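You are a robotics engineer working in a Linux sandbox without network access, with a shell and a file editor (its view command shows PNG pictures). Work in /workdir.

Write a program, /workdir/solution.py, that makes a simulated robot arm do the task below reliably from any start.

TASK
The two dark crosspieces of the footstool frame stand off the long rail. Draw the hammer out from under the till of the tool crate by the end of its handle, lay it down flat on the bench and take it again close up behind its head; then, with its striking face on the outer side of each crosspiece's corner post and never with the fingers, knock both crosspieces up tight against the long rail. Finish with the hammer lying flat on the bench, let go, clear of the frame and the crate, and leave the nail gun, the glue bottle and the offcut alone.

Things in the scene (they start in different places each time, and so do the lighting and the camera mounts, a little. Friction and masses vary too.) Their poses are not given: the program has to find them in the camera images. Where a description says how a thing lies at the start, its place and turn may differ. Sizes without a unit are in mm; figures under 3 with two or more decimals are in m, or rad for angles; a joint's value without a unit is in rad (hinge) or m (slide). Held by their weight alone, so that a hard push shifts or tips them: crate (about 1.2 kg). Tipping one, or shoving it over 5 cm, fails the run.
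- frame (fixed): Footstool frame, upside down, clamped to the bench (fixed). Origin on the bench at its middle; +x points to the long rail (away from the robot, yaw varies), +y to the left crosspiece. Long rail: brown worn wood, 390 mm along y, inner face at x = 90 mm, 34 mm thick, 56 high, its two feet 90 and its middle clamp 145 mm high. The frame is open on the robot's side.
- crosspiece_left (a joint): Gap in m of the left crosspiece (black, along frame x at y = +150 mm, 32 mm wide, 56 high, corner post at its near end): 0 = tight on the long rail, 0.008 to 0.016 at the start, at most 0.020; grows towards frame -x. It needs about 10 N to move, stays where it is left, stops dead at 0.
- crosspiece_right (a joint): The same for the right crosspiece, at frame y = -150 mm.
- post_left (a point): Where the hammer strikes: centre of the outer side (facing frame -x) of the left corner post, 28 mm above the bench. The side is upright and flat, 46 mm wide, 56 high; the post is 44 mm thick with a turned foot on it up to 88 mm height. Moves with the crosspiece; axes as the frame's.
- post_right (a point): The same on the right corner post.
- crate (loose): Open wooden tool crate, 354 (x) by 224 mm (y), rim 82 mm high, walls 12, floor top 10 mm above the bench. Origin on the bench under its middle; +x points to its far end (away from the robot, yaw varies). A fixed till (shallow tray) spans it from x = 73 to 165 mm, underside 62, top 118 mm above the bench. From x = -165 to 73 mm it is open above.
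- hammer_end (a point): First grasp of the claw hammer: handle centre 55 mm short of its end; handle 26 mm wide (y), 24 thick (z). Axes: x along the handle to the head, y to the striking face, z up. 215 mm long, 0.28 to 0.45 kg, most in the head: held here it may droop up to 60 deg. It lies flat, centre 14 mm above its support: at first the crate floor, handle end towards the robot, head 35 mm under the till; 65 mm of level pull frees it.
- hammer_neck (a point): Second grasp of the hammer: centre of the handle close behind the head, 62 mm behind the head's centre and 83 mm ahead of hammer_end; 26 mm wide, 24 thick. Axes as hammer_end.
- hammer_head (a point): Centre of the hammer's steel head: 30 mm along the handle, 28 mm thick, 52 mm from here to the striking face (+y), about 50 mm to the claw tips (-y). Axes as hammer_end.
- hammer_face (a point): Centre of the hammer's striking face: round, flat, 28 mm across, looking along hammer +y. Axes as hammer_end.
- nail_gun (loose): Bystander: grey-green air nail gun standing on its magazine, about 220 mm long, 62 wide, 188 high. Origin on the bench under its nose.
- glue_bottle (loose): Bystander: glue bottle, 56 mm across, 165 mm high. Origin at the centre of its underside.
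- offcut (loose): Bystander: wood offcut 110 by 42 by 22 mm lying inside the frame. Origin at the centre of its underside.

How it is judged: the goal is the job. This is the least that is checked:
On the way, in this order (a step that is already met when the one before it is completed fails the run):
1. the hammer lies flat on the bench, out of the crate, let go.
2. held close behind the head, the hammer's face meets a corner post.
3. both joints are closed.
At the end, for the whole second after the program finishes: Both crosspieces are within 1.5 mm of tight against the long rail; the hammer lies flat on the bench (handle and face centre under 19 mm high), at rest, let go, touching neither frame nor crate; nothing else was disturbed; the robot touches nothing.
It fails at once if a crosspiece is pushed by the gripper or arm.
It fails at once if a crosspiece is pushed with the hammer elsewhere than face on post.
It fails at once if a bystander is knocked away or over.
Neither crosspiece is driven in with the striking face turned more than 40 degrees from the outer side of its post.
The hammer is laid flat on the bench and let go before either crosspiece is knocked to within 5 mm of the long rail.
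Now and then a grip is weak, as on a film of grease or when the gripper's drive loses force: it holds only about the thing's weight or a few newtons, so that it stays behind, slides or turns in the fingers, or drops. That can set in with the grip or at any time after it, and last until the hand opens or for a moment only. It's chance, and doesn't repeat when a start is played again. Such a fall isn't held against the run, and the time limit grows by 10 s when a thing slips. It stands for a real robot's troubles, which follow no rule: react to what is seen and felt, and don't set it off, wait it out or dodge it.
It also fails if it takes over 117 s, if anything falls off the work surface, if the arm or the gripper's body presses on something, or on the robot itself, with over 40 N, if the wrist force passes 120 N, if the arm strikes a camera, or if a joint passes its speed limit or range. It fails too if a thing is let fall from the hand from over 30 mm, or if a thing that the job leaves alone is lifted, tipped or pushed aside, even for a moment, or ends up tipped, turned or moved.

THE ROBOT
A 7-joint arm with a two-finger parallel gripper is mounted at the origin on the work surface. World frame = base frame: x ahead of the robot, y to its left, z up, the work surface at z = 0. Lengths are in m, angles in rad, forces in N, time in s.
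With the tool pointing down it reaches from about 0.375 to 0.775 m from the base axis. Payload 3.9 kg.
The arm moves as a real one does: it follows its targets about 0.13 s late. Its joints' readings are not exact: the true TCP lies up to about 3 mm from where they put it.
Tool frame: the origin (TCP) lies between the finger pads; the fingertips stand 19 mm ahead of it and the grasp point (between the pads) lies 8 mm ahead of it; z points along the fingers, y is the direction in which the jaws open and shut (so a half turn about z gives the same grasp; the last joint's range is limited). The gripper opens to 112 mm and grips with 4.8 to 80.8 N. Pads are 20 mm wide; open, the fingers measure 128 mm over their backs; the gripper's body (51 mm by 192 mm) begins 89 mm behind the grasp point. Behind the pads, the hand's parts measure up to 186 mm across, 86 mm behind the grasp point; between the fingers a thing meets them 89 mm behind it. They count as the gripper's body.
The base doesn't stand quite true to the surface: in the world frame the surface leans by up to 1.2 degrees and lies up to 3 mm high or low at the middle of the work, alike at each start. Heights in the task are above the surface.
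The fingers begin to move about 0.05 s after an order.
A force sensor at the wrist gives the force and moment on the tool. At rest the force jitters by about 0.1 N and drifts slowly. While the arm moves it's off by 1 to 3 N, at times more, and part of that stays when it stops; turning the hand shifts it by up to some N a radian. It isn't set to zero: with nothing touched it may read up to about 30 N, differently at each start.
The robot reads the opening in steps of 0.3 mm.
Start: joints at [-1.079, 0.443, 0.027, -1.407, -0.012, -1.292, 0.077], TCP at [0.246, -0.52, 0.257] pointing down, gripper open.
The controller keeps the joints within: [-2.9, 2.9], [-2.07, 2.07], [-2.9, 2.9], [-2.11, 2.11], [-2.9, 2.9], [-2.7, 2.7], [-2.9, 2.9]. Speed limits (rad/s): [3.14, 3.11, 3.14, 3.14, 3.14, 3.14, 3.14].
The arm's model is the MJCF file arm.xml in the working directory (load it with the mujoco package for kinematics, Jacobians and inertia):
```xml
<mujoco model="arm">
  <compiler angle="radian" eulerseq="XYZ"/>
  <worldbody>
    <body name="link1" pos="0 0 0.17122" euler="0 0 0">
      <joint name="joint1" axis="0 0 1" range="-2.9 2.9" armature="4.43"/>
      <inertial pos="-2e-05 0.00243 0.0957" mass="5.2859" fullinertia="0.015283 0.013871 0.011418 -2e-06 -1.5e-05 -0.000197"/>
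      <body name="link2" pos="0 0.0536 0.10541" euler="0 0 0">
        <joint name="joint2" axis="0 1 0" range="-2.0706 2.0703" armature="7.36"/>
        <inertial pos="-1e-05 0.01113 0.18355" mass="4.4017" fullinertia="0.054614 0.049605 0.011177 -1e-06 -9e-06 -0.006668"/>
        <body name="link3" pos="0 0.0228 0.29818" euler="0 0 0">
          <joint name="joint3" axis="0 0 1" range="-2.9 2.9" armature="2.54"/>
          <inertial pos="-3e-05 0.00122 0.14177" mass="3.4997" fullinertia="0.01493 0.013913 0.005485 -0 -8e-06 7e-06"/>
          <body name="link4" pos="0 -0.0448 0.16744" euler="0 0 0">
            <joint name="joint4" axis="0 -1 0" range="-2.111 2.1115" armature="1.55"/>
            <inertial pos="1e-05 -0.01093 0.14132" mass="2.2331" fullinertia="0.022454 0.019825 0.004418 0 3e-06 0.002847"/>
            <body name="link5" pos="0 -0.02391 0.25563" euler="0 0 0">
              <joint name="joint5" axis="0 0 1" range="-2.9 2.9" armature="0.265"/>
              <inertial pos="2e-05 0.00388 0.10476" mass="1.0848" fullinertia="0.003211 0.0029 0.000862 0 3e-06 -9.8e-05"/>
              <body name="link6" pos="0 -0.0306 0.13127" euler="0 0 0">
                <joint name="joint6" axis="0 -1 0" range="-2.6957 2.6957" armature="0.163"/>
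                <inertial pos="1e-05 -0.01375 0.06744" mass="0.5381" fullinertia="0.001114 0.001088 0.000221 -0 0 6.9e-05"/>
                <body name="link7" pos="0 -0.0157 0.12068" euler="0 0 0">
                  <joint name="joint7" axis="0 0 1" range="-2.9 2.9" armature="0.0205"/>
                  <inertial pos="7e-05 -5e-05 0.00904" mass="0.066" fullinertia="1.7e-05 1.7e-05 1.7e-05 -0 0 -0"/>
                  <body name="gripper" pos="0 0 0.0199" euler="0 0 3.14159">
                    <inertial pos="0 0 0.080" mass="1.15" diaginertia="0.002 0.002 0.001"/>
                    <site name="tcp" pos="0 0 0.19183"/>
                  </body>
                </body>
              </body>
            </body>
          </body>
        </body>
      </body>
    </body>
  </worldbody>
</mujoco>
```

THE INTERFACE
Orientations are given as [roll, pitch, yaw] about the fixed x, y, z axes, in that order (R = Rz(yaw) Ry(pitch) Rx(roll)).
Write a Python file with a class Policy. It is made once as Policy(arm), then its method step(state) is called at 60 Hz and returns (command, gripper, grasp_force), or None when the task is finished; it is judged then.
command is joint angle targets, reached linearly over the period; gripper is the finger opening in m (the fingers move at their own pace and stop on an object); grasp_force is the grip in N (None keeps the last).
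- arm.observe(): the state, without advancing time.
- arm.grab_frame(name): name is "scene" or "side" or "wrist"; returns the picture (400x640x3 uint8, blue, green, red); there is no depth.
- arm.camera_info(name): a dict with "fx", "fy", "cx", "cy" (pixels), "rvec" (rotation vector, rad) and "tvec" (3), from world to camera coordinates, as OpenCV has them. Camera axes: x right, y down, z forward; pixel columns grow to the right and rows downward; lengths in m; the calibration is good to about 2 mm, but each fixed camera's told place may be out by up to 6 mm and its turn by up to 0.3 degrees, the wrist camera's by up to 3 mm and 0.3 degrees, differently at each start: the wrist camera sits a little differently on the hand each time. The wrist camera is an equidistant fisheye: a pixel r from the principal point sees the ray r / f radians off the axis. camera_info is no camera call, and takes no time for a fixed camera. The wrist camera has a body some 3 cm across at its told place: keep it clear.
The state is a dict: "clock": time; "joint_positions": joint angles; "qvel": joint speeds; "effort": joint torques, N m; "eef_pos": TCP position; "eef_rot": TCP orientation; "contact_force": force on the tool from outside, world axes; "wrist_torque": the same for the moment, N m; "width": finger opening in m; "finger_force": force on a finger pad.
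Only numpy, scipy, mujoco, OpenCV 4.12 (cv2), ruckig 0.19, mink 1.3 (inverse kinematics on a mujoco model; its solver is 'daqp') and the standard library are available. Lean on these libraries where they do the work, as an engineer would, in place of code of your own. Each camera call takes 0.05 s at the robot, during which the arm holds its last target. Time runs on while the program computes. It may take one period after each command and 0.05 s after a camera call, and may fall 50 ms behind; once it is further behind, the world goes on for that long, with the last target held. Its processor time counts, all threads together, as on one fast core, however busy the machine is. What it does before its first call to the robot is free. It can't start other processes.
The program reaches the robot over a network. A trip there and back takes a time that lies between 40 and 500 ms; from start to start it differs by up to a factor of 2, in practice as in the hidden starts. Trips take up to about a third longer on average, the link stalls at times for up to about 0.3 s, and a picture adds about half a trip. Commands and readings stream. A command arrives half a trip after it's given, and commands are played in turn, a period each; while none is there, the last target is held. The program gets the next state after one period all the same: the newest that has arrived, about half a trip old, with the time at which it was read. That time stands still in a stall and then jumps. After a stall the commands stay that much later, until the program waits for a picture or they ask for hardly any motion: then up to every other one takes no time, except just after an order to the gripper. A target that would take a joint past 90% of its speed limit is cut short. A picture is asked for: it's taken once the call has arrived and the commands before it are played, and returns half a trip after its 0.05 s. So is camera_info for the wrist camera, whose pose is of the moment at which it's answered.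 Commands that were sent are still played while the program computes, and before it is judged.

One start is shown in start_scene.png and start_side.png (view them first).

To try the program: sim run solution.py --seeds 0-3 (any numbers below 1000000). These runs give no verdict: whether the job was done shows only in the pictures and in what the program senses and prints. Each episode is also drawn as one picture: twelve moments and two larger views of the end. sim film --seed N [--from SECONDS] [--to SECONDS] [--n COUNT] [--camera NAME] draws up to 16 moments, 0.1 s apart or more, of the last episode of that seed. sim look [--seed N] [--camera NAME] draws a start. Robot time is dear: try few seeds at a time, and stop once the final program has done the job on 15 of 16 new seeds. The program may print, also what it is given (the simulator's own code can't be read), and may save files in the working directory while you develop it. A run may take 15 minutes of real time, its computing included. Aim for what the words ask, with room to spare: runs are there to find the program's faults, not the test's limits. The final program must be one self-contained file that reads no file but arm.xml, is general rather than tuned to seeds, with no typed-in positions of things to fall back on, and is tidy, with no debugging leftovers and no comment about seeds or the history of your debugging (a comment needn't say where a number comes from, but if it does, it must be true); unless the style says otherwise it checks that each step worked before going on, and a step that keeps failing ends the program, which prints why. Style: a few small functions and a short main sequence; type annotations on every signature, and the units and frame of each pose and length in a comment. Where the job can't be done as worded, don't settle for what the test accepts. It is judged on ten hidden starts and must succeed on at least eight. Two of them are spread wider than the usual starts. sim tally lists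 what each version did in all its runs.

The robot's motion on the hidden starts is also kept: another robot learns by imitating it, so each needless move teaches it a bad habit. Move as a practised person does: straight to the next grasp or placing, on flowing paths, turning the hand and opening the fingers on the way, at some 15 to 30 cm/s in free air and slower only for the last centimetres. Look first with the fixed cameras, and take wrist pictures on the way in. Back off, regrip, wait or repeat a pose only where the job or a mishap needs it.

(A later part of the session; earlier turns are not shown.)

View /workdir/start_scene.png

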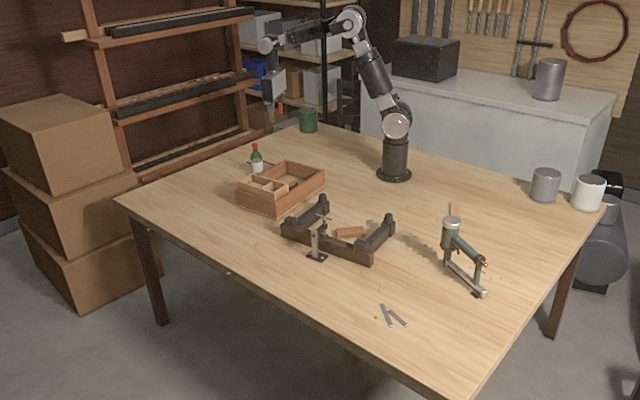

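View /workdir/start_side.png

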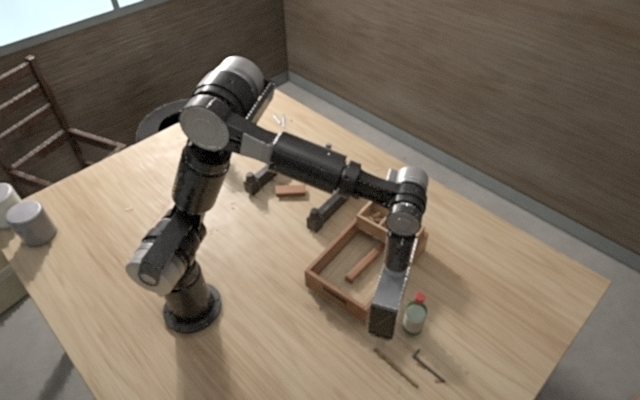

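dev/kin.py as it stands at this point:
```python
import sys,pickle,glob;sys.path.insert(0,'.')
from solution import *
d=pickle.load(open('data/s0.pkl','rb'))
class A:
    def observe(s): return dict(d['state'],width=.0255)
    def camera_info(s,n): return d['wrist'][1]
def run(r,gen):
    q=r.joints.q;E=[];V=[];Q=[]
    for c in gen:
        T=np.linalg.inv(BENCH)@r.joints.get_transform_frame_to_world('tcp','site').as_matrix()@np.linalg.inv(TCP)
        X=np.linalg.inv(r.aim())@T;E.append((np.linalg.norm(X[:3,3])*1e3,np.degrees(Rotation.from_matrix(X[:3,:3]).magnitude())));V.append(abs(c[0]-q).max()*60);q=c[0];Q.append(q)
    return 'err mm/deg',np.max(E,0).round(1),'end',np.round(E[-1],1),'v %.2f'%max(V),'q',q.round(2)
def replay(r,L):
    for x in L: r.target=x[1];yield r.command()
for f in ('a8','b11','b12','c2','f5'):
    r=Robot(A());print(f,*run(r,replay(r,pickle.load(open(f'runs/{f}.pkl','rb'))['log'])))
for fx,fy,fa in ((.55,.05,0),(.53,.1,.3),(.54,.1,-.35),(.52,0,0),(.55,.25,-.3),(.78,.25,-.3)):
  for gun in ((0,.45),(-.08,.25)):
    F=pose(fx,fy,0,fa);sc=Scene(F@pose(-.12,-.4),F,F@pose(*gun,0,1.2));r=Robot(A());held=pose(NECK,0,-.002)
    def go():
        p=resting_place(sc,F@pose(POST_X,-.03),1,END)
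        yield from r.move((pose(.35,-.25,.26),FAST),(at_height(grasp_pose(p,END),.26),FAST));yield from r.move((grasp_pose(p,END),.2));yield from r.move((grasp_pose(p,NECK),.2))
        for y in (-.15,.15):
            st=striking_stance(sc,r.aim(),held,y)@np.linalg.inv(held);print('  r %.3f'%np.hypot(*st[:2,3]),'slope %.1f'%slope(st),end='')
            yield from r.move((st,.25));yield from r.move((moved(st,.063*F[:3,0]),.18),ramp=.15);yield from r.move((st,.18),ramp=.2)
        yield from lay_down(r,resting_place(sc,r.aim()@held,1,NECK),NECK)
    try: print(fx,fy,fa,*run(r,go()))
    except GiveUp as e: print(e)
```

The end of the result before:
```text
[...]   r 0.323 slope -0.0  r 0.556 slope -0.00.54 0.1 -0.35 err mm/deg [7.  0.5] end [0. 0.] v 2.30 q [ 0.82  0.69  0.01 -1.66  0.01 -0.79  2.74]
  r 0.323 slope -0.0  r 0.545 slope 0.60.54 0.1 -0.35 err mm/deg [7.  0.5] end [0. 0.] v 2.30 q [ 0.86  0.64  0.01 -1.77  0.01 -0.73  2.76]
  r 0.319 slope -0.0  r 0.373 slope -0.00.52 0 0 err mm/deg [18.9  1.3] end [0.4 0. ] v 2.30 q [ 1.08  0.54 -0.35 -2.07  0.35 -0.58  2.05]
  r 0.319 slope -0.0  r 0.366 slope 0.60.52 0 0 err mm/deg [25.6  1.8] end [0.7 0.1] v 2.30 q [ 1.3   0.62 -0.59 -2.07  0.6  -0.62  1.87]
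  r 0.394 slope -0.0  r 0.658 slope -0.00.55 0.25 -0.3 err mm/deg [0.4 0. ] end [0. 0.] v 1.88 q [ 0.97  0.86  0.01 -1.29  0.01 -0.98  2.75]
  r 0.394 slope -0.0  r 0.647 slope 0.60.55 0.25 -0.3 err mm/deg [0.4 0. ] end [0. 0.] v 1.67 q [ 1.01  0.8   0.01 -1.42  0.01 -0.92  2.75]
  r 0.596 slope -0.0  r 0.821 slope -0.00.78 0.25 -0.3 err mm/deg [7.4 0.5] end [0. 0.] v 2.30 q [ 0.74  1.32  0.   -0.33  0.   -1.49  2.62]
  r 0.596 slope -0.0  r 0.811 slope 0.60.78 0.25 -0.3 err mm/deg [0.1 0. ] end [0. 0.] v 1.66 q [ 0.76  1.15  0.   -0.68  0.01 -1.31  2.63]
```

```bash
cd /workdir; cat > dev/t.py <<'E'
import sys;sys.path.insert(0,'dev')
exec(open('dev/kin.py').read().split("for f in ('a8'")[0])
np.set_printoptions(precision=3,suppress=True,linewidth=200)
F=pose(.53,.1,0,.3);sc=Scene(F@pose(-.12,-.4),F,F@pose(0,.45,0,1.2));r=Robot(A());held=pose(NECK,0,-.002)
def go():
    p=resting_place(sc,F@pose(POST_X,-.03),1,END);print(np.linalg.inv(F)@p[:,3])
    yield from r.move((pose(.35,-.25,.26),FAST),(at_height(grasp_pose(p,END),.26),FAST));yield from r.move((grasp_pose(p,END),.2));yield from r.move((grasp_pose(p,NECK),.2))
    for y in (-.15,.15):
        st=striking_stance(sc,r.aim(),held,y)@np.linalg.inv(held)
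        print('to');yield from r.move((st,.25));print('blow');yield from r.move((moved(st,.063*F[:3,0]),.18),ramp=.15);print('back');yield from r.move((st,.18),ramp=.2)
for i,c in enumerate(go()):
    e=r.reach.compute_error(r.joints)
    if np.linalg.norm(e[:3])>.002 and i%2: print(i,r.target,e[:3]*1e3,c[0])
E
python dev/t.py
```

```text
[-0.221 -0.125  0.014  1.   ]
215 [ 0.313  0.054  0.105 -1.271  0.   ] [-0.282  1.928  0.852] [ 1.099  0.636 -1.118 -2.071  0.747 -0.92   0.827]
217 [ 0.313  0.054  0.098 -1.271  0.   ] [-0.308  2.164  0.921] [ 1.095  0.69  -1.148 -2.071  0.814 -0.939  0.758]
219 [ 0.313  0.054  0.092 -1.271  0.   ] [-0.342  2.454  1.007] [ 1.09   0.747 -1.179 -2.071  0.881 -0.964  0.69 ]
221 [ 0.313  0.054  0.085 -1.271  0.   ] [-0.388  2.814  1.114] [ 1.084  0.806 -1.211 -2.071  0.948 -0.994  0.624]
223 [ 0.313  0.054  0.082 -1.271  0.   ] [-0.417  2.946  1.155] [ 1.081  0.837 -1.228 -2.071  0.981 -1.012  0.591]
225 [ 0.313  0.054  0.079 -1.271  0.   ] [-0.449  3.181  1.226] [ 1.077  0.868 -1.244 -2.071  1.013 -1.03   0.559]
227 [ 0.313  0.054  0.079 -1.271  0.   ] [-0.406  2.945  1.144] [ 1.077  0.872 -1.248 -2.071  1.017 -1.034  0.555]
229 [ 0.313  0.054  0.075 -1.271  0.   ] [-0.444  3.242  1.235] [ 1.073  0.903 -1.263 -2.071  1.048 -1.053  0.525]
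231 [ 0.313  0.054  0.072 -1.271  0.   ] [-0.527  3.74   1.39 ] [ 1.068  0.93  -1.276 -2.071  1.074 -1.069  0.5  ]
233 [ 0.313  0.054  0.072 -1.271  0.   ] [-0.489  3.545  1.322] [ 1.068  0.934 -1.279 -2.071  1.078 -1.073  0.496]
235 [ 0.313  0.054  0.069 -1.271  0.   ] [-0.538  3.912  1.428] [ 1.064  0.964 -1.294 -2.071  1.106 -1.093  0.47 ]
237 [ 0.313  0.054  0.065 -1.271  0.   ] [-0.626  4.447  1.591] [ 1.059  0.99  -1.305 -2.071  1.13  -1.11   0.447]
239 [ 0.313  0.054  0.065 -1.271  0.   ] [-0.593  4.3    1.534] [ 1.059  0.993 -1.308 -2.071  1.133 -1.113  0.445]
241 [ 0.313  0.054  0.062 -1.271  0.   ] [-0.653  4.738  1.651] [ 1.054  1.021 -1.32  -2.071  1.157 -1.132  0.422]
243 [ 0.313  0.054  0.059 -1.271  0.   ] [-0.746  5.297  1.818] [ 1.049  1.045 -1.33  -2.071  1.179 -1.149  0.403]
245 [ 0.313  0.054  0.059 -1.271  0.   ] [-0.717  5.204  1.769] [ 1.049  1.047 -1.331 -2.071  1.18  -1.15   0.401]
247 [ 0.313  0.054  0.056 -1.271  0.   ] [-0.786  5.699  1.89 ] [ 1.044  1.072 -1.341 -2.071  1.202 -1.167  0.383]
249 [ 0.313  0.054  0.052 -1.271  0.   ] [-0.881  6.261  2.055] [ 1.04   1.094 -1.349 -2.071  1.221 -1.182  0.367]
251 [ 0.313  0.054  0.052 -1.271  0.   ] [-0.857  6.213  2.007] [ 1.04   1.094 -1.349 -2.071  1.221 -1.182  0.367]
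253 [ 0.313  0.054  0.049 -1.271  0.   ] [-0.93   6.739  2.121] [ 1.035  1.115 -1.356 -2.071  1.239 -1.196  0.352]
255 [ 0.313  0.054  0.046 -1.271  0.   ] [-1.022  7.279  2.276] [ 1.031  1.135 -1.362 -2.071  1.255 -1.208  0.339]
257 [ 0.313  0.054  0.046 -1.271  0.   ] [-1.001  7.264  2.225] [ 1.031  1.134 -1.361 -2.071  1.255 -1.208  0.34 ]
259 [ 0.313  0.054  0.043 -1.271  0.   ] [-1.074  7.785  2.322] [ 1.027  1.151 -1.365 -2.071  1.27  -1.218  0.329]
261 [ 0.313  0.054  0.04  -1.271  0.   ] [-1.158  8.282  2.461] [ 1.023  1.168 -1.37  -2.071  1.284 -1.229  0.318]
263 [ 0.313  0.054  0.04  -1.271  0.   ] [-1.142  8.286  2.405] [ 1.023  1.168 -1.369 -2.071  1.283 -1.228  0.318]
265 [ 0.313  0.054  0.037 -1.271  0.   ] [-1.209  8.77   2.48 ] [ 1.02   1.181 -1.371 -2.071  1.295 -1.235  0.31 ]
267 [ 0.313  0.054  0.034 -1.271  0.   ] [-1.282  9.206  2.598] [ 1.017  1.195 -1.374 -2.071  1.307 -1.243  0.302]
269 [ 0.313  0.054  0.034 -1.271  0.   ] [-1.271  9.219  2.54 ] [ 1.017  1.195 -1.373 -2.071  1.307 -1.243  0.302]
271 [ 0.313  0.054  0.031 -1.271  0.   ] [-1.329  9.642  2.592] [ 1.014  1.206 -1.374 -2.071  1.317 -1.248  0.296]
273 [ 0.313  0.054  0.029 -1.271  0.   ] [-1.389 10.007  2.687] [ 1.012  1.217 -1.376 -2.071  1.326 -1.254  0.29 ]
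275 [ 0.313  0.054  0.029 -1.271  0.   ] [-1.381 10.023  2.63 ] [ 1.012  1.217 -1.375 -2.071  1.326 -1.254  0.29 ]
277 [ 0.313  0.054  0.027 -1.271  0.   ] [-1.43  10.371  2.663] [ 1.01   1.225 -1.375 -2.071  1.334 -1.257  0.285]
279 [ 0.313  0.054  0.025 -1.271  0.   ] [-1.475 10.659  2.736] [ 1.008  1.234 -1.376 -2.071  1.341 -1.262  0.28 ]
281 [ 0.313  0.054  0.025 -1.271  0.   ] [-1.471 10.675  2.685] [ 1.008  1.234 -1.376 -2.071  1.341 -1.262  0.281]
283 [ 0.313  0.054  0.023 -1.271  0.   ] [-1.508 10.942  2.704] [ 1.006  1.24  -1.376 -2.071  1.347 -1.264  0.277]
285 [ 0.313  0.054  0.021 -1.271  0.   ] [-1.54  11.156  2.757] [ 1.005  1.246 -1.376 -2.071  1.352 -1.267  0.274]
287 [ 0.313  0.054  0.021 -1.271  0.   ] [-1.539 11.169  2.715] [ 1.005  1.246 -1.376 -2.071  1.352 -1.267  0.274]
289 [ 0.313  0.054  0.02  -1.271  0.   ] [-1.566 11.361  2.725] [ 1.004  1.251 -1.376 -2.071  1.357 -1.269  0.271]
291 [ 0.313  0.054  0.019 -1.271  0.   ] [-1.587 11.507  2.76 ] [ 1.003  1.255 -1.376 -2.071  1.36  -1.271  0.269]
293 [ 0.313  0.054  0.019 -1.271  0.   ] [-1.587 11.516  2.729] [ 1.003  1.255 -1.376 -2.071  1.36  -1.271  0.269]
295 [ 0.313  0.054  0.018 -1.271  0.   ] [-1.604 11.641  2.734] [ 1.002  1.258 -1.376 -2.071  1.363 -1.272  0.268]
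297 [ 0.313  0.054  0.017 -1.271  0.   ] [-1.617 11.731  2.755] [ 1.001  1.26  -1.376 -2.071  1.365 -1.273  0.267]
299 [ 0.313  0.054  0.017 -1.271  0.   ] [-1.618 11.737  2.735] [ 1.001  1.26  -1.376 -2.071  1.365 -1.273  0.267]
301 [ 0.313  0.054  0.017 -1.271  0.   ] [-1.628 11.809  2.737] [ 1.001  1.262 -1.376 -2.071  1.367 -1.274  0.266]
303 [ 0.313  0.054  0.017 -1.271  0.   ] [-1.634 11.857  2.748] [ 1.001  1.264 -1.376 -2.071  1.368 -1.274  0.265]
305 [ 0.313  0.054  0.017 -1.271  0.   ] [-1.635 11.86   2.737] [ 1.001  1.264 -1.375 -2.071  1.368 -1.274  0.265]
307 [ 0.313  0.054  0.016 -1.271  0.   ] [-1.639 11.894  2.738] [ 1.     1.264 -1.375 -2.071  1.369 -1.274  0.265]
309 [ 0.313  0.054  0.016 -1.271  0.   ] [-1.642 11.914  2.743] [ 1.     1.265 -1.375 -2.071  1.369 -1.275  0.264]
311 [ 0.313  0.054  0.016 -1.271  0.   ] [-1.642 11.916  2.738] [ 1.     1.265 -1.375 -2.071  1.369 -1.275  0.264]
313 [ 0.313  0.054  0.016 -1.271  0.   ] [-1.644 11.928  2.739] [ 1.     1.265 -1.375 -2.071  1.37  -1.275  0.264]
315 [ 0.313  0.054  0.016 -1.271  0.   ] [-1.645 11.933  2.74 ] [ 1.     1.265 -1.375 -2.071  1.37  -1.275  0.264]
317 [ 0.313  0.054  0.016 -1.271  0.   ] [-1.645 11.933  2.738] [ 1.     1.265 -1.375 -2.071  1.37  -1.275  0.264]
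319 [ 0.313  0.054  0.016 -1.271  0.   ] [-1.645 11.935  2.739] [ 1.     1.265 -1.375 -2.071  1.37  -1.275  0.264]
321 [ 0.313  0.054  0.016 -1.271  0.   ] [-1.645 11.936  2.739] [ 1.     1.265 -1.375 -2.071  1.37  -1.275  0.264]
323 [ 0.313  0.054  0.016 -1.271  0.   ] [-1.645 11.936  2.739] [ 1.     1.265 -1.375 -2.071  1.37  -1.275  0.264]
325 [ 0.313  0.054  0.016 -1.271  0.   ] [-1.645 11.936  2.739] [ 1.     1.265 -1.375 -2.071  1.37  -1.275  0.264]
327 [ 0.313  0.054  0.016 -1.271  0.   ] [-1.645 11.936  2.738] [ 1.     1.265 -1.375 -2.071  1.37  -1.275  0.264]
329 [ 0.313  0.054  0.016 -1.271  0.   ] [-1.645 11.936  2.738] [ 1.     1.265 -1.375 -2.071  1.37  -1.275  0.264]
331 [ 0.313  0.054  0.016 -1.271  0.   ] [-1.645 11.934  2.738] [ 1.     1.265 -1.375 -2.071  1.37  -1.275  0.264]
333 [ 0.313  0.054  0.016 -1.271  0.   ] [-1.645 11.931  2.737] [ 1.     1.265 -1.375 -2.071  1.37  -1.275  0.264]
335 [ 0.313  0.054  0.016 -1.271  0.   ] [-1.646 11.931  2.737] [ 1.     1.265 -1.375 -2.071  1.37  -1.275  0.264]
337 [ 0.313  0.054  0.016 -1.271  0.   ] [-1.648 11.922  2.736] [ 1.     1.265 -1.375 -2.071  1.37  -1.275  0.264]
339 [ 0.313  0.054  0.016 -1.271  0.   ] [-1.646 11.91   2.733] [ 0.999  1.265 -1.375 -2.071  1.37  -1.274  0.263]
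341 [ 0.313  0.054  0.016 -1.271  0.   ] [-1.652 11.908  2.732] [ 0.999  1.265 -1.375 -2.071  1.37  -1.274  0.263]
343 [ 0.313  0.053  0.016 -1.271  0.   ] [-1.658 11.885  2.727] [ 0.999  1.265 -1.375 -2.071  1.37  -1.274  0.263]
345 [ 0.313  0.053  0.016 -1.271  0.   ] [-1.653 11.854  2.72 ] [ 0.998  1.264 -1.374 -2.071  1.369 -1.274  0.262]
347 [ 0.313  0.053  0.016 -1.271  0.   ] [-1.667 11.851  2.72 ] [ 0.997  1.265 -1.375 -2.071  1.369 -1.274  0.262]
349 [ 0.313  0.052  0.016 -1.271  0.   ] [-1.678 11.801  2.709] [ 0.996  1.264 -1.374 -2.071  1.369 -1.274  0.26 ]
351 [ 0.314  0.052  0.016 -1.271  0.   ] [-1.67  11.743  2.696] [ 0.994  1.263 -1.373 -2.071  1.369 -1.272  0.259]
353 [ 0.314  0.052  0.016 -1.271  0.   ] [-1.695 11.738  2.694] [ 0.994  1.263 -1.374 -2.071  1.369 -1.272  0.259]
355 [ 0.314  0.051  0.016 -1.271  0.   ] [-1.713 11.65   2.675] [ 0.991  1.263 -1.373 -2.071  1.369 -1.272  0.256]
357 [ 0.314  0.05   0.016 -1.271  0.   ] [-1.698 11.553  2.654] [ 0.988  1.261 -1.371 -2.071  1.368 -1.269  0.254]
359 [ 0.314  0.05   0.016 -1.271  0.   ] [-1.739 11.545  2.651] [ 0.988  1.261 -1.372 -2.071  1.368 -1.27   0.253]
361 [ 0.315  0.049  0.016 -1.271  0.   ] [-1.762 11.407  2.621] [ 0.984  1.261 -1.371 -2.071  1.368 -1.269  0.25 ]
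363 [ 0.315  0.047  0.016 -1.271  0.   ] [-1.74  11.264  2.589] [ 0.979  1.258 -1.368 -2.071  1.366 -1.265  0.247]
365 [ 0.315  0.047  0.016 -1.271  0.   ] [-1.796 11.251  2.585] [ 0.979  1.258 -1.369 -2.071  1.366 -1.266  0.246]
367 [ 0.316  0.046  0.016 -1.271  0.   ] [-1.822 11.053  2.543] [ 0.974  1.258 -1.368 -2.071  1.366 -1.265  0.241]
369 [ 0.316  0.044  0.016 -1.271  0.   ] [-1.789 10.855  2.499] [ 0.968  1.253 -1.364 -2.071  1.363 -1.259  0.238]
371 [ 0.316  0.044  0.016 -1.271  0.   ] [-1.86  10.836  2.493] [ 0.968  1.254 -1.365 -2.071  1.364 -1.261  0.237]
373 [ 0.317  0.041  0.016 -1.271  0.   ] [-1.884 10.573  2.436] [ 0.961  1.252 -1.364 -2.071  1.364 -1.259  0.23 ]
375 [ 0.318  0.039  0.016 -1.271  0.   ] [-1.837 10.315  2.379] [ 0.954  1.246 -1.358 -2.071  1.36  -1.251  0.227]
377 [ 0.318  0.039  0.016 -1.271  0.   ] [-1.918 10.289  2.371] [ 0.954  1.248 -1.36  -2.071  1.361 -1.253  0.225]
379 [ 0.318  0.037  0.016 -1.271  0.   ] [-1.934  9.959  2.299] [ 0.946  1.245 -1.357 -2.071  1.36  -1.25   0.219]
381 [ 0.319  0.034  0.016 -1.271  0.   ] [-1.87   9.645  2.229] [ 0.938  1.237 -1.35  -2.071  1.355 -1.24   0.215]
383 [ 0.319  0.034  0.016 -1.271  0.   ] [-1.958  9.61   2.22 ] [ 0.937  1.239 -1.352 -2.071  1.356 -1.242  0.213]
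385 [ 0.32   0.031  0.016 -1.271  0.   ] [-1.958  9.217  2.134] [ 0.928  1.235 -1.349 -2.071  1.354 -1.238  0.206]
387 [ 0.321  0.028  0.016 -1.271  0.   ] [-1.874  8.857  2.053] [ 0.92   1.224 -1.34  -2.071  1.348 -1.226  0.203]
389 [ 0.321  0.028  0.016 -1.271  0.   ] [-1.963  8.81   2.042] [ 0.919  1.227 -1.342 -2.071  1.35  -1.228  0.201]
391 [ 0.322  0.025  0.016 -1.271  0.   ] [-1.943  8.37   1.945] [ 0.91   1.221 -1.337 -2.071  1.347 -1.221  0.195]
393 [ 0.323  0.022  0.016 -1.271  0.   ] [-1.839  7.98   1.857] [ 0.9    1.209 -1.326 -2.071  1.339 -1.207  0.192]
395 [ 0.323  0.022  0.016 -1.271  0.   ] [-1.925  7.92   1.843] [ 0.9    1.211 -1.328 -2.071  1.341 -1.21   0.19 ]
397 [ 0.324  0.019  0.016 -1.271  0.   ] [-1.884  7.451  1.74 ] [ 0.89   1.202 -1.321 -2.071  1.336 -1.2    0.185]
399 [ 0.325  0.016  0.016 -1.271  0.   ] [-1.762  7.052  1.649] [ 0.881  1.188 -1.309 -2.071  1.327 -1.184  0.183]
401 [ 0.325  0.016  0.016 -1.271  0.   ] [-1.842  6.979  1.633] [ 0.88   1.191 -1.311 -2.071  1.329 -1.186  0.181]
403 [ 0.326  0.013  0.016 -1.271  0.   ] [-1.782  6.505  1.528] [ 0.87   1.179 -1.3   -2.071  1.321 -1.173  0.178]
405 [ 0.327  0.009  0.016 -1.271  0.   ] [-1.646  6.119  1.441] [ 0.86   1.163 -1.287 -2.071  1.311 -1.155  0.178]
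407 [ 0.327  0.009  0.016 -1.271  0.   ] [-1.72   6.037  1.423] [ 0.86   1.165 -1.288 -2.071  1.312 -1.157  0.176]
409 [ 0.328  0.006  0.016 -1.271  0.   ] [-1.647  5.583  1.322] [ 0.849  1.149 -1.275 -2.071  1.302 -1.139  0.176]
411 [ 0.329  0.003  0.016 -1.271  0.   ] [-1.506  5.234  1.244] [ 0.839  1.132 -1.26  -2.071  1.291 -1.12   0.177]
413 [ 0.329  0.003  0.016 -1.271  0.   ] [-1.573  5.148  1.224] [ 0.839  1.133 -1.26  -2.071  1.291 -1.121  0.176]
415 [ 0.33   0.     0.016 -1.271  0.   ] [-1.496  4.744  1.133] [ 0.828  1.115 -1.245 -2.071  1.278 -1.101  0.178]
417 [ 0.33  -0.003  0.016 -1.271  0.   ] [-1.362  4.452  1.07 ] [ 0.818  1.097 -1.229 -2.071  1.266 -1.082  0.181]
419 [ 0.33  -0.003  0.016 -1.271  0.   ] [-1.422  4.371  1.05 ] [ 0.817  1.097 -1.228 -2.071  1.265 -1.081  0.181]
421 [ 0.331 -0.006  0.016 -1.271  0.   ] [-1.35   4.036  0.974] [ 0.806  1.078 -1.211 -2.071  1.251 -1.061  0.186]
423 [ 0.332 -0.008  0.016 -1.271  0.   ] [-1.234  3.809  0.927] [ 0.796  1.061 -1.195 -2.071  1.238 -1.042  0.189]
425 [ 0.332 -0.008  0.016 -1.271  0.   ] [-1.285  3.741  0.908] [ 0.796  1.06  -1.194 -2.071  1.236 -1.04   0.19 ]
427 [ 0.333 -0.011  0.016 -1.271  0.   ] [-1.225  3.483  0.849] [ 0.785  1.042 -1.177 -2.071  1.222 -1.021  0.196]
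429 [ 0.334 -0.013  0.016 -1.271  0.   ] [-1.133  3.313  0.816] [ 0.775  1.027 -1.163 -2.071  1.209 -1.005  0.2  ]
431 [ 0.334 -0.013  0.016 -1.271  0.   ] [-1.174  3.265  0.8  ] [ 0.775  1.025 -1.161 -2.071  1.208 -1.003  0.202]
433 [ 0.334 -0.015  0.016 -1.271  0.   ] [-1.128  3.076  0.757] [ 0.765  1.01  -1.146 -2.071  1.194 -0.987  0.207]
435 [ 0.335 -0.017  0.016 -1.271  0.   ] [-1.059  2.95   0.733] [ 0.757  0.997 -1.134 -2.071  1.183 -0.974  0.212]
437 [ 0.335 -0.017  0.016 -1.271  0.   ] [-1.091  2.923  0.723] [ 0.756  0.996 -1.133 -2.071  1.182 -0.972  0.213]
439 [ 0.335 -0.019  0.016 -1.271  0.   ] [-1.057  2.792  0.692] [ 0.748  0.984 -1.121 -2.071  1.171 -0.959  0.218]
441 [ 0.336 -0.02   0.016 -1.271  0.   ] [-1.008  2.698  0.674] [ 0.741  0.975 -1.111 -2.071  1.162 -0.949  0.222]
443 [ 0.337 -0.023  0.016 -1.271  0.   ] [-0.975  2.537  0.636] [ 0.73   0.959 -1.094 -2.071  1.146 -0.933  0.229]
445 [ 0.337 -0.024  0.016 -1.271  0.   ] [-0.957  2.439  0.612] [ 0.722  0.948 -1.083 -2.071  1.135 -0.922  0.235]
447 [ 0.337 -0.025  0.016 -1.271  0.   ] [-0.949  2.39   0.601] [ 0.718  0.942 -1.077 -2.071  1.129 -0.915  0.238]
449 [ 0.337 -0.025  0.016 -1.271  0.   ] [-0.947  2.37   0.596] [ 0.716  0.939 -1.074 -2.071  1.127 -0.913  0.239]
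451 [ 0.337 -0.025  0.016 -1.271  0.   ] [-0.947  2.365  0.595] [ 0.715  0.939 -1.073 -2.071  1.126 -0.912  0.24 ]
453 [ 0.337 -0.025  0.016 -1.271  0.   ] [-0.947  2.365  0.595] [ 0.715  0.938 -1.073 -2.071  1.125 -0.912  0.24 ]
to
455 [ 0.337 -0.025  0.016 -1.271  0.   ] [-0.947  2.364  0.595] [ 0.715  0.938 -1.073 -2.071  1.125 -0.912  0.24 ]
457 [ 0.338 -0.026  0.016 -1.271  0.   ] [-0.944  2.357  0.593] [ 0.715  0.938 -1.072 -2.071  1.125 -0.911  0.24 ]
459 [ 0.338 -0.026  0.016 -1.271  0.   ] [-0.933  2.327  0.586] [ 0.714  0.934 -1.069 -2.071  1.121 -0.908  0.243]
461 [ 0.338 -0.026  0.017 -1.271  0.   ] [-0.907  2.26   0.571] [ 0.71   0.926 -1.062 -2.071  1.112 -0.901  0.249]
463 [ 0.339 -0.027  0.017 -1.271  0.   ] [-0.863  2.15   0.549] [ 0.703  0.911 -1.047 -2.071  1.095 -0.887  0.262]
465 [ 0.34  -0.029  0.018 -1.271  0.   ] [-0.804  2.007  0.522] [ 0.692  0.886 -1.024 -2.071  1.067 -0.865  0.283]
467 [ 0.341 -0.031  0.02  -1.271  0.   ] [-0.739  1.844  0.492] [ 0.675  0.855 -0.993 -2.071  1.028 -0.839  0.313]
blow
back
to
575 [ 0.342 -0.012  0.032 -1.271  0.   ] [-0.65   1.88   0.567] [ 0.738  0.804 -0.981 -2.071  0.961 -0.828  0.429]
577 [ 0.339 -0.004  0.032 -1.271  0.   ] [-0.68   2.124  0.632] [ 0.777  0.838 -1.024 -2.071  1.005 -0.861  0.41 ]
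579 [ 0.337  0.004  0.032 -1.271  0.   ] [-0.709  2.398  0.701] [ 0.815  0.875 -1.066 -2.071  1.048 -0.897  0.392]
581 [ 0.334  0.012  0.032 -1.271  0.   ] [-0.738  2.709  0.779] [ 0.852  0.913 -1.108 -2.071  1.09  -0.935  0.377]
583 [ 0.333  0.016  0.032 -1.271  0.   ] [-0.713  2.694  0.753] [ 0.869  0.934 -1.13  -2.071  1.111 -0.957  0.369]
585 [ 0.332  0.02   0.032 -1.271  0.   ] [-0.729  2.891  0.804] [ 0.886  0.954 -1.15  -2.071  1.13  -0.976  0.363]
587 [ 0.331  0.024  0.032 -1.271  0.   ] [-0.778  3.229  0.906] [ 0.902  0.971 -1.167 -2.071  1.146 -0.994  0.359]
589 [ 0.331  0.024  0.032 -1.271  0.   ] [-0.742  3.099  0.858] [ 0.902  0.973 -1.169 -2.071  1.147 -0.996  0.358]
591 [ 0.329  0.028  0.032 -1.271  0.   ] [-0.756  3.331  0.919] [ 0.918  0.991 -1.187 -2.071  1.164 -1.015  0.355]
593 [ 0.328  0.032  0.032 -1.271  0.   ] [-0.8    3.666  1.017] [ 0.933  1.008 -1.203 -2.071  1.179 -1.033  0.353]
595 [ 0.328  0.032  0.032 -1.271  0.   ] [-0.764  3.57   0.981] [ 0.933  1.009 -1.204 -2.071  1.179 -1.034  0.352]
597 [ 0.327  0.035  0.032 -1.271  0.   ] [-0.771  3.824  1.047] [ 0.948  1.026 -1.219 -2.071  1.193 -1.052  0.351]
599 [ 0.326  0.039  0.032 -1.271  0.   ] [-0.81   4.146  1.139] [ 0.962  1.042 -1.234 -2.071  1.206 -1.068  0.351]
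601 [ 0.326  0.039  0.032 -1.271  0.   ] [-0.771  4.084  1.114] [ 0.962  1.042 -1.234 -2.071  1.206 -1.069  0.352]
603 [ 0.325  0.043  0.032 -1.271  0.   ] [-0.767  4.35   1.183] [ 0.975  1.057 -1.248 -2.071  1.218 -1.084  0.353]
605 [ 0.323  0.047  0.032 -1.271  0.   ] [-0.8    4.649  1.267] [ 0.989  1.071 -1.26  -2.071  1.229 -1.099  0.355]
607 [ 0.323  0.047  0.032 -1.271  0.   ] [-0.755  4.618  1.252] [ 0.989  1.07  -1.26  -2.071  1.228 -1.099  0.356]
609 [ 0.322  0.051  0.032 -1.271  0.   ] [-0.737  4.882  1.32 ] [ 1.002  1.082 -1.271 -2.071  1.237 -1.112  0.359]
611 [ 0.321  0.055  0.032 -1.271  0.   ] [-0.764  5.147  1.395] [ 1.015  1.095 -1.281 -2.071  1.246 -1.125  0.363]
613 [ 0.321  0.055  0.032 -1.271  0.   ] [-0.709  5.141  1.387] [ 1.015  1.093 -1.28  -2.071  1.245 -1.124  0.364]
615 [ 0.32   0.059  0.032 -1.271  0.   ] [-0.677  5.388  1.451] [ 1.028  1.103 -1.289 -2.071  1.252 -1.135  0.37 ]
617 [ 0.319  0.063  0.032 -1.271  0.   ] [-0.697  5.61   1.514] [ 1.041  1.113 -1.298 -2.071  1.259 -1.146  0.376]
619 [ 0.319  0.063  0.032 -1.271  0.   ] [-0.633  5.621  1.511] [ 1.041  1.111 -1.296 -2.071  1.258 -1.144  0.377]
621 [ 0.317  0.067  0.032 -1.271  0.   ] [-0.585  5.838  1.566] [ 1.054  1.119 -1.303 -2.071  1.263 -1.152  0.385]
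623 [ 0.316  0.071  0.032 -1.271  0.   ] [-0.6    6.011  1.617] [ 1.066  1.127 -1.31  -2.071  1.269 -1.161  0.392]
625 [ 0.316  0.071  0.032 -1.271  0.   ] [-0.526  6.031  1.617] [ 1.067  1.125 -1.308 -2.071  1.267 -1.159  0.394]
627 [ 0.315  0.075  0.032 -1.271  0.   ] [-0.465  6.207  1.661] [ 1.079  1.13  -1.313 -2.071  1.27  -1.165  0.403]
629 [ 0.314  0.079  0.032 -1.271  0.   ] [-0.475  6.328  1.698] [ 1.092  1.136 -1.318 -2.071  1.275 -1.172  0.411]
631 [ 0.314  0.079  0.032 -1.271  0.   ] [-0.393  6.353  1.7  ] [ 1.092  1.134 -1.317 -2.071  1.273 -1.17   0.413]
633 [ 0.312  0.083  0.032 -1.271  0.   ] [-0.321  6.479  1.731] [ 1.105  1.138 -1.319 -2.071  1.276 -1.173  0.423]
635 [ 0.311  0.086  0.032 -1.271  0.   ] [-0.327  6.545  1.754] [ 1.117  1.142 -1.324 -2.071  1.279 -1.179  0.433]
637 [ 0.311  0.086  0.032 -1.271  0.   ] [-0.24   6.572  1.756] [ 1.117  1.14  -1.322 -2.071  1.277 -1.177  0.434]
639 [ 0.31   0.09   0.032 -1.271  0.   ] [-0.161  6.643  1.774] [ 1.13   1.142 -1.323 -2.071  1.278 -1.178  0.446]
641 [ 0.309  0.094  0.032 -1.271  0.   ] [-0.165  6.654  1.781] [ 1.142  1.145 -1.326 -2.071  1.281 -1.182  0.456]
643 [ 0.309  0.094  0.032 -1.271  0.   ] [-0.074  6.68   1.784] [ 1.143  1.143 -1.324 -2.071  1.279 -1.18   0.458]
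645 [ 0.308  0.098  0.032 -1.271  0.   ] [0.008 6.694 1.787] [ 1.155  1.143 -1.324 -2.071  1.279 -1.18   0.471]
647 [ 0.306  0.102  0.032 -1.271  0.   ] [0.003 6.649 1.779] [ 1.168  1.144 -1.326 -2.071  1.28  -1.181  0.482]
649 [ 0.306  0.102  0.032 -1.271  0.   ] [0.095 6.673 1.782] [ 1.168  1.142 -1.324 -2.071  1.279 -1.179  0.483]
651 [ 0.305  0.106  0.032 -1.271  0.   ] [0.176 6.629 1.77 ] [ 1.181  1.141 -1.323 -2.071  1.278 -1.178  0.497]
653 [ 0.304  0.11   0.032 -1.271  0.   ] [0.169 6.53  1.748] [ 1.193  1.14  -1.323 -2.071  1.278 -1.177  0.509]
655 [ 0.304  0.11   0.032 -1.271  0.   ] [0.26  6.551 1.75 ] [ 1.194  1.139 -1.321 -2.071  1.277 -1.176  0.511]
657 [ 0.303  0.114  0.032 -1.271  0.   ] [0.335 6.45  1.724] [ 1.206  1.136 -1.319 -2.071  1.275 -1.172  0.525]
659 [ 0.302  0.118  0.032 -1.271  0.   ] [0.323 6.301 1.688] [ 1.219  1.133 -1.317 -2.071  1.274 -1.17   0.539]
661 [ 0.302  0.118  0.032 -1.271  0.   ] [0.411 6.319 1.691] [ 1.219  1.132 -1.316 -2.071  1.273 -1.168  0.54 ]
663 [ 0.3    0.122  0.032 -1.271  0.   ] [0.477 6.166 1.65 ] [ 1.232  1.127 -1.312 -2.071  1.269 -1.163  0.556]
665 [ 0.299  0.126  0.032 -1.271  0.   ] [0.46  5.971 1.603] [ 1.244  1.123 -1.308 -2.071  1.267 -1.158  0.571]
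667 [ 0.299  0.126  0.032 -1.271  0.   ] [0.541 5.986 1.605] [ 1.244  1.121 -1.307 -2.071  1.266 -1.157  0.572]
669 [ 0.298  0.13   0.032 -1.271  0.   ] [0.594 5.786 1.552] [ 1.257  1.115 -1.301 -2.071  1.261 -1.149  0.589]
671 [ 0.297  0.134  0.032 -1.271  0.   ] [0.571 5.554 1.494] [ 1.269  1.108 -1.296 -2.071  1.257 -1.143  0.605]
673 [ 0.297  0.134  0.032 -1.271  0.   ] [0.644 5.565 1.496] [ 1.269  1.107 -1.295 -2.071  1.256 -1.141  0.607]
675 [ 0.295  0.138  0.032 -1.271  0.   ] [0.683 5.329 1.434] [ 1.281  1.098 -1.287 -2.071  1.25  -1.131  0.625]
677 [ 0.294  0.141  0.032 -1.271  0.   ] [0.655 5.069 1.368] [ 1.293  1.089 -1.28  -2.071  1.244 -1.122  0.642]
679 [ 0.294  0.141  0.032 -1.271  0.   ] [0.717 5.079 1.37 ] [ 1.293  1.088 -1.278 -2.071  1.243 -1.12   0.644]
681 [ 0.293  0.145  0.032 -1.271  0.   ] [0.74  4.819 1.302] [ 1.305  1.076 -1.269 -2.071  1.235 -1.108  0.664]
683 [ 0.292  0.149  0.032 -1.271  0.   ] [0.709 4.544 1.232] [ 1.316  1.066 -1.259 -2.071  1.227 -1.097  0.684]
685 [ 0.292  0.149  0.032 -1.271  0.   ] [0.758 4.553 1.234] [ 1.316  1.063 -1.257 -2.071  1.225 -1.094  0.686]
687 [ 0.291  0.153  0.032 -1.271  0.   ] [0.767 4.284 1.164] [ 1.328  1.05  -1.245 -2.071  1.215 -1.08   0.708]
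689 [ 0.289  0.157  0.032 -1.271  0.   ] [0.737 4.011 1.095] [ 1.338  1.037 -1.234 -2.071  1.205 -1.066  0.729]
691 [ 0.289  0.157  0.032 -1.271  0.   ] [0.771 4.019 1.096] [ 1.338  1.034 -1.231 -2.071  1.203 -1.063  0.731]
693 [ 0.288  0.161  0.032 -1.271  0.   ] [0.768 3.757 1.027] [ 1.349  1.018 -1.217 -2.071  1.19  -1.046  0.756]
695 [ 0.287  0.165  0.032 -1.271  0.   ] [0.743 3.501 0.964] [ 1.359  1.003 -1.203 -2.071  1.178 -1.031  0.779]
697 [ 0.287  0.165  0.032 -1.271  0.   ] [0.762 3.509 0.963] [ 1.358  1.    -1.2   -2.071  1.175 -1.028  0.782]
699 [ 0.286  0.169  0.032 -1.271  0.   ] [0.751 3.265 0.899] [ 1.367  0.982 -1.184 -2.071  1.16  -1.009  0.808]
701 [ 0.285  0.173  0.032 -1.271  0.   ] [0.734 3.038 0.846] [ 1.376  0.966 -1.168 -2.071  1.146 -0.993  0.833]
703 [ 0.285  0.173  0.032 -1.271  0.   ] [0.739 3.044 0.842] [ 1.376  0.963 -1.165 -2.071  1.142 -0.99   0.836]
705 [ 0.283  0.177  0.032 -1.271  0.   ] [0.722 2.827 0.784] [ 1.383  0.944 -1.147 -2.071  1.125 -0.97   0.865]
707 [ 0.282  0.181  0.032 -1.271  0.   ] [0.716 2.634 0.744] [ 1.391  0.927 -1.13  -2.071  1.109 -0.953  0.892]
709 [ 0.28   0.189  0.032 -1.271  0.   ] [0.715 2.317 0.668] [ 1.403  0.888 -1.089 -2.071  1.069 -0.914  0.952]
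711 [ 0.277  0.196  0.032 -1.271  0.   ] [0.686 2.026 0.596] [ 1.412  0.85  -1.047 -2.071  1.026 -0.877  1.016]
blow
back
```

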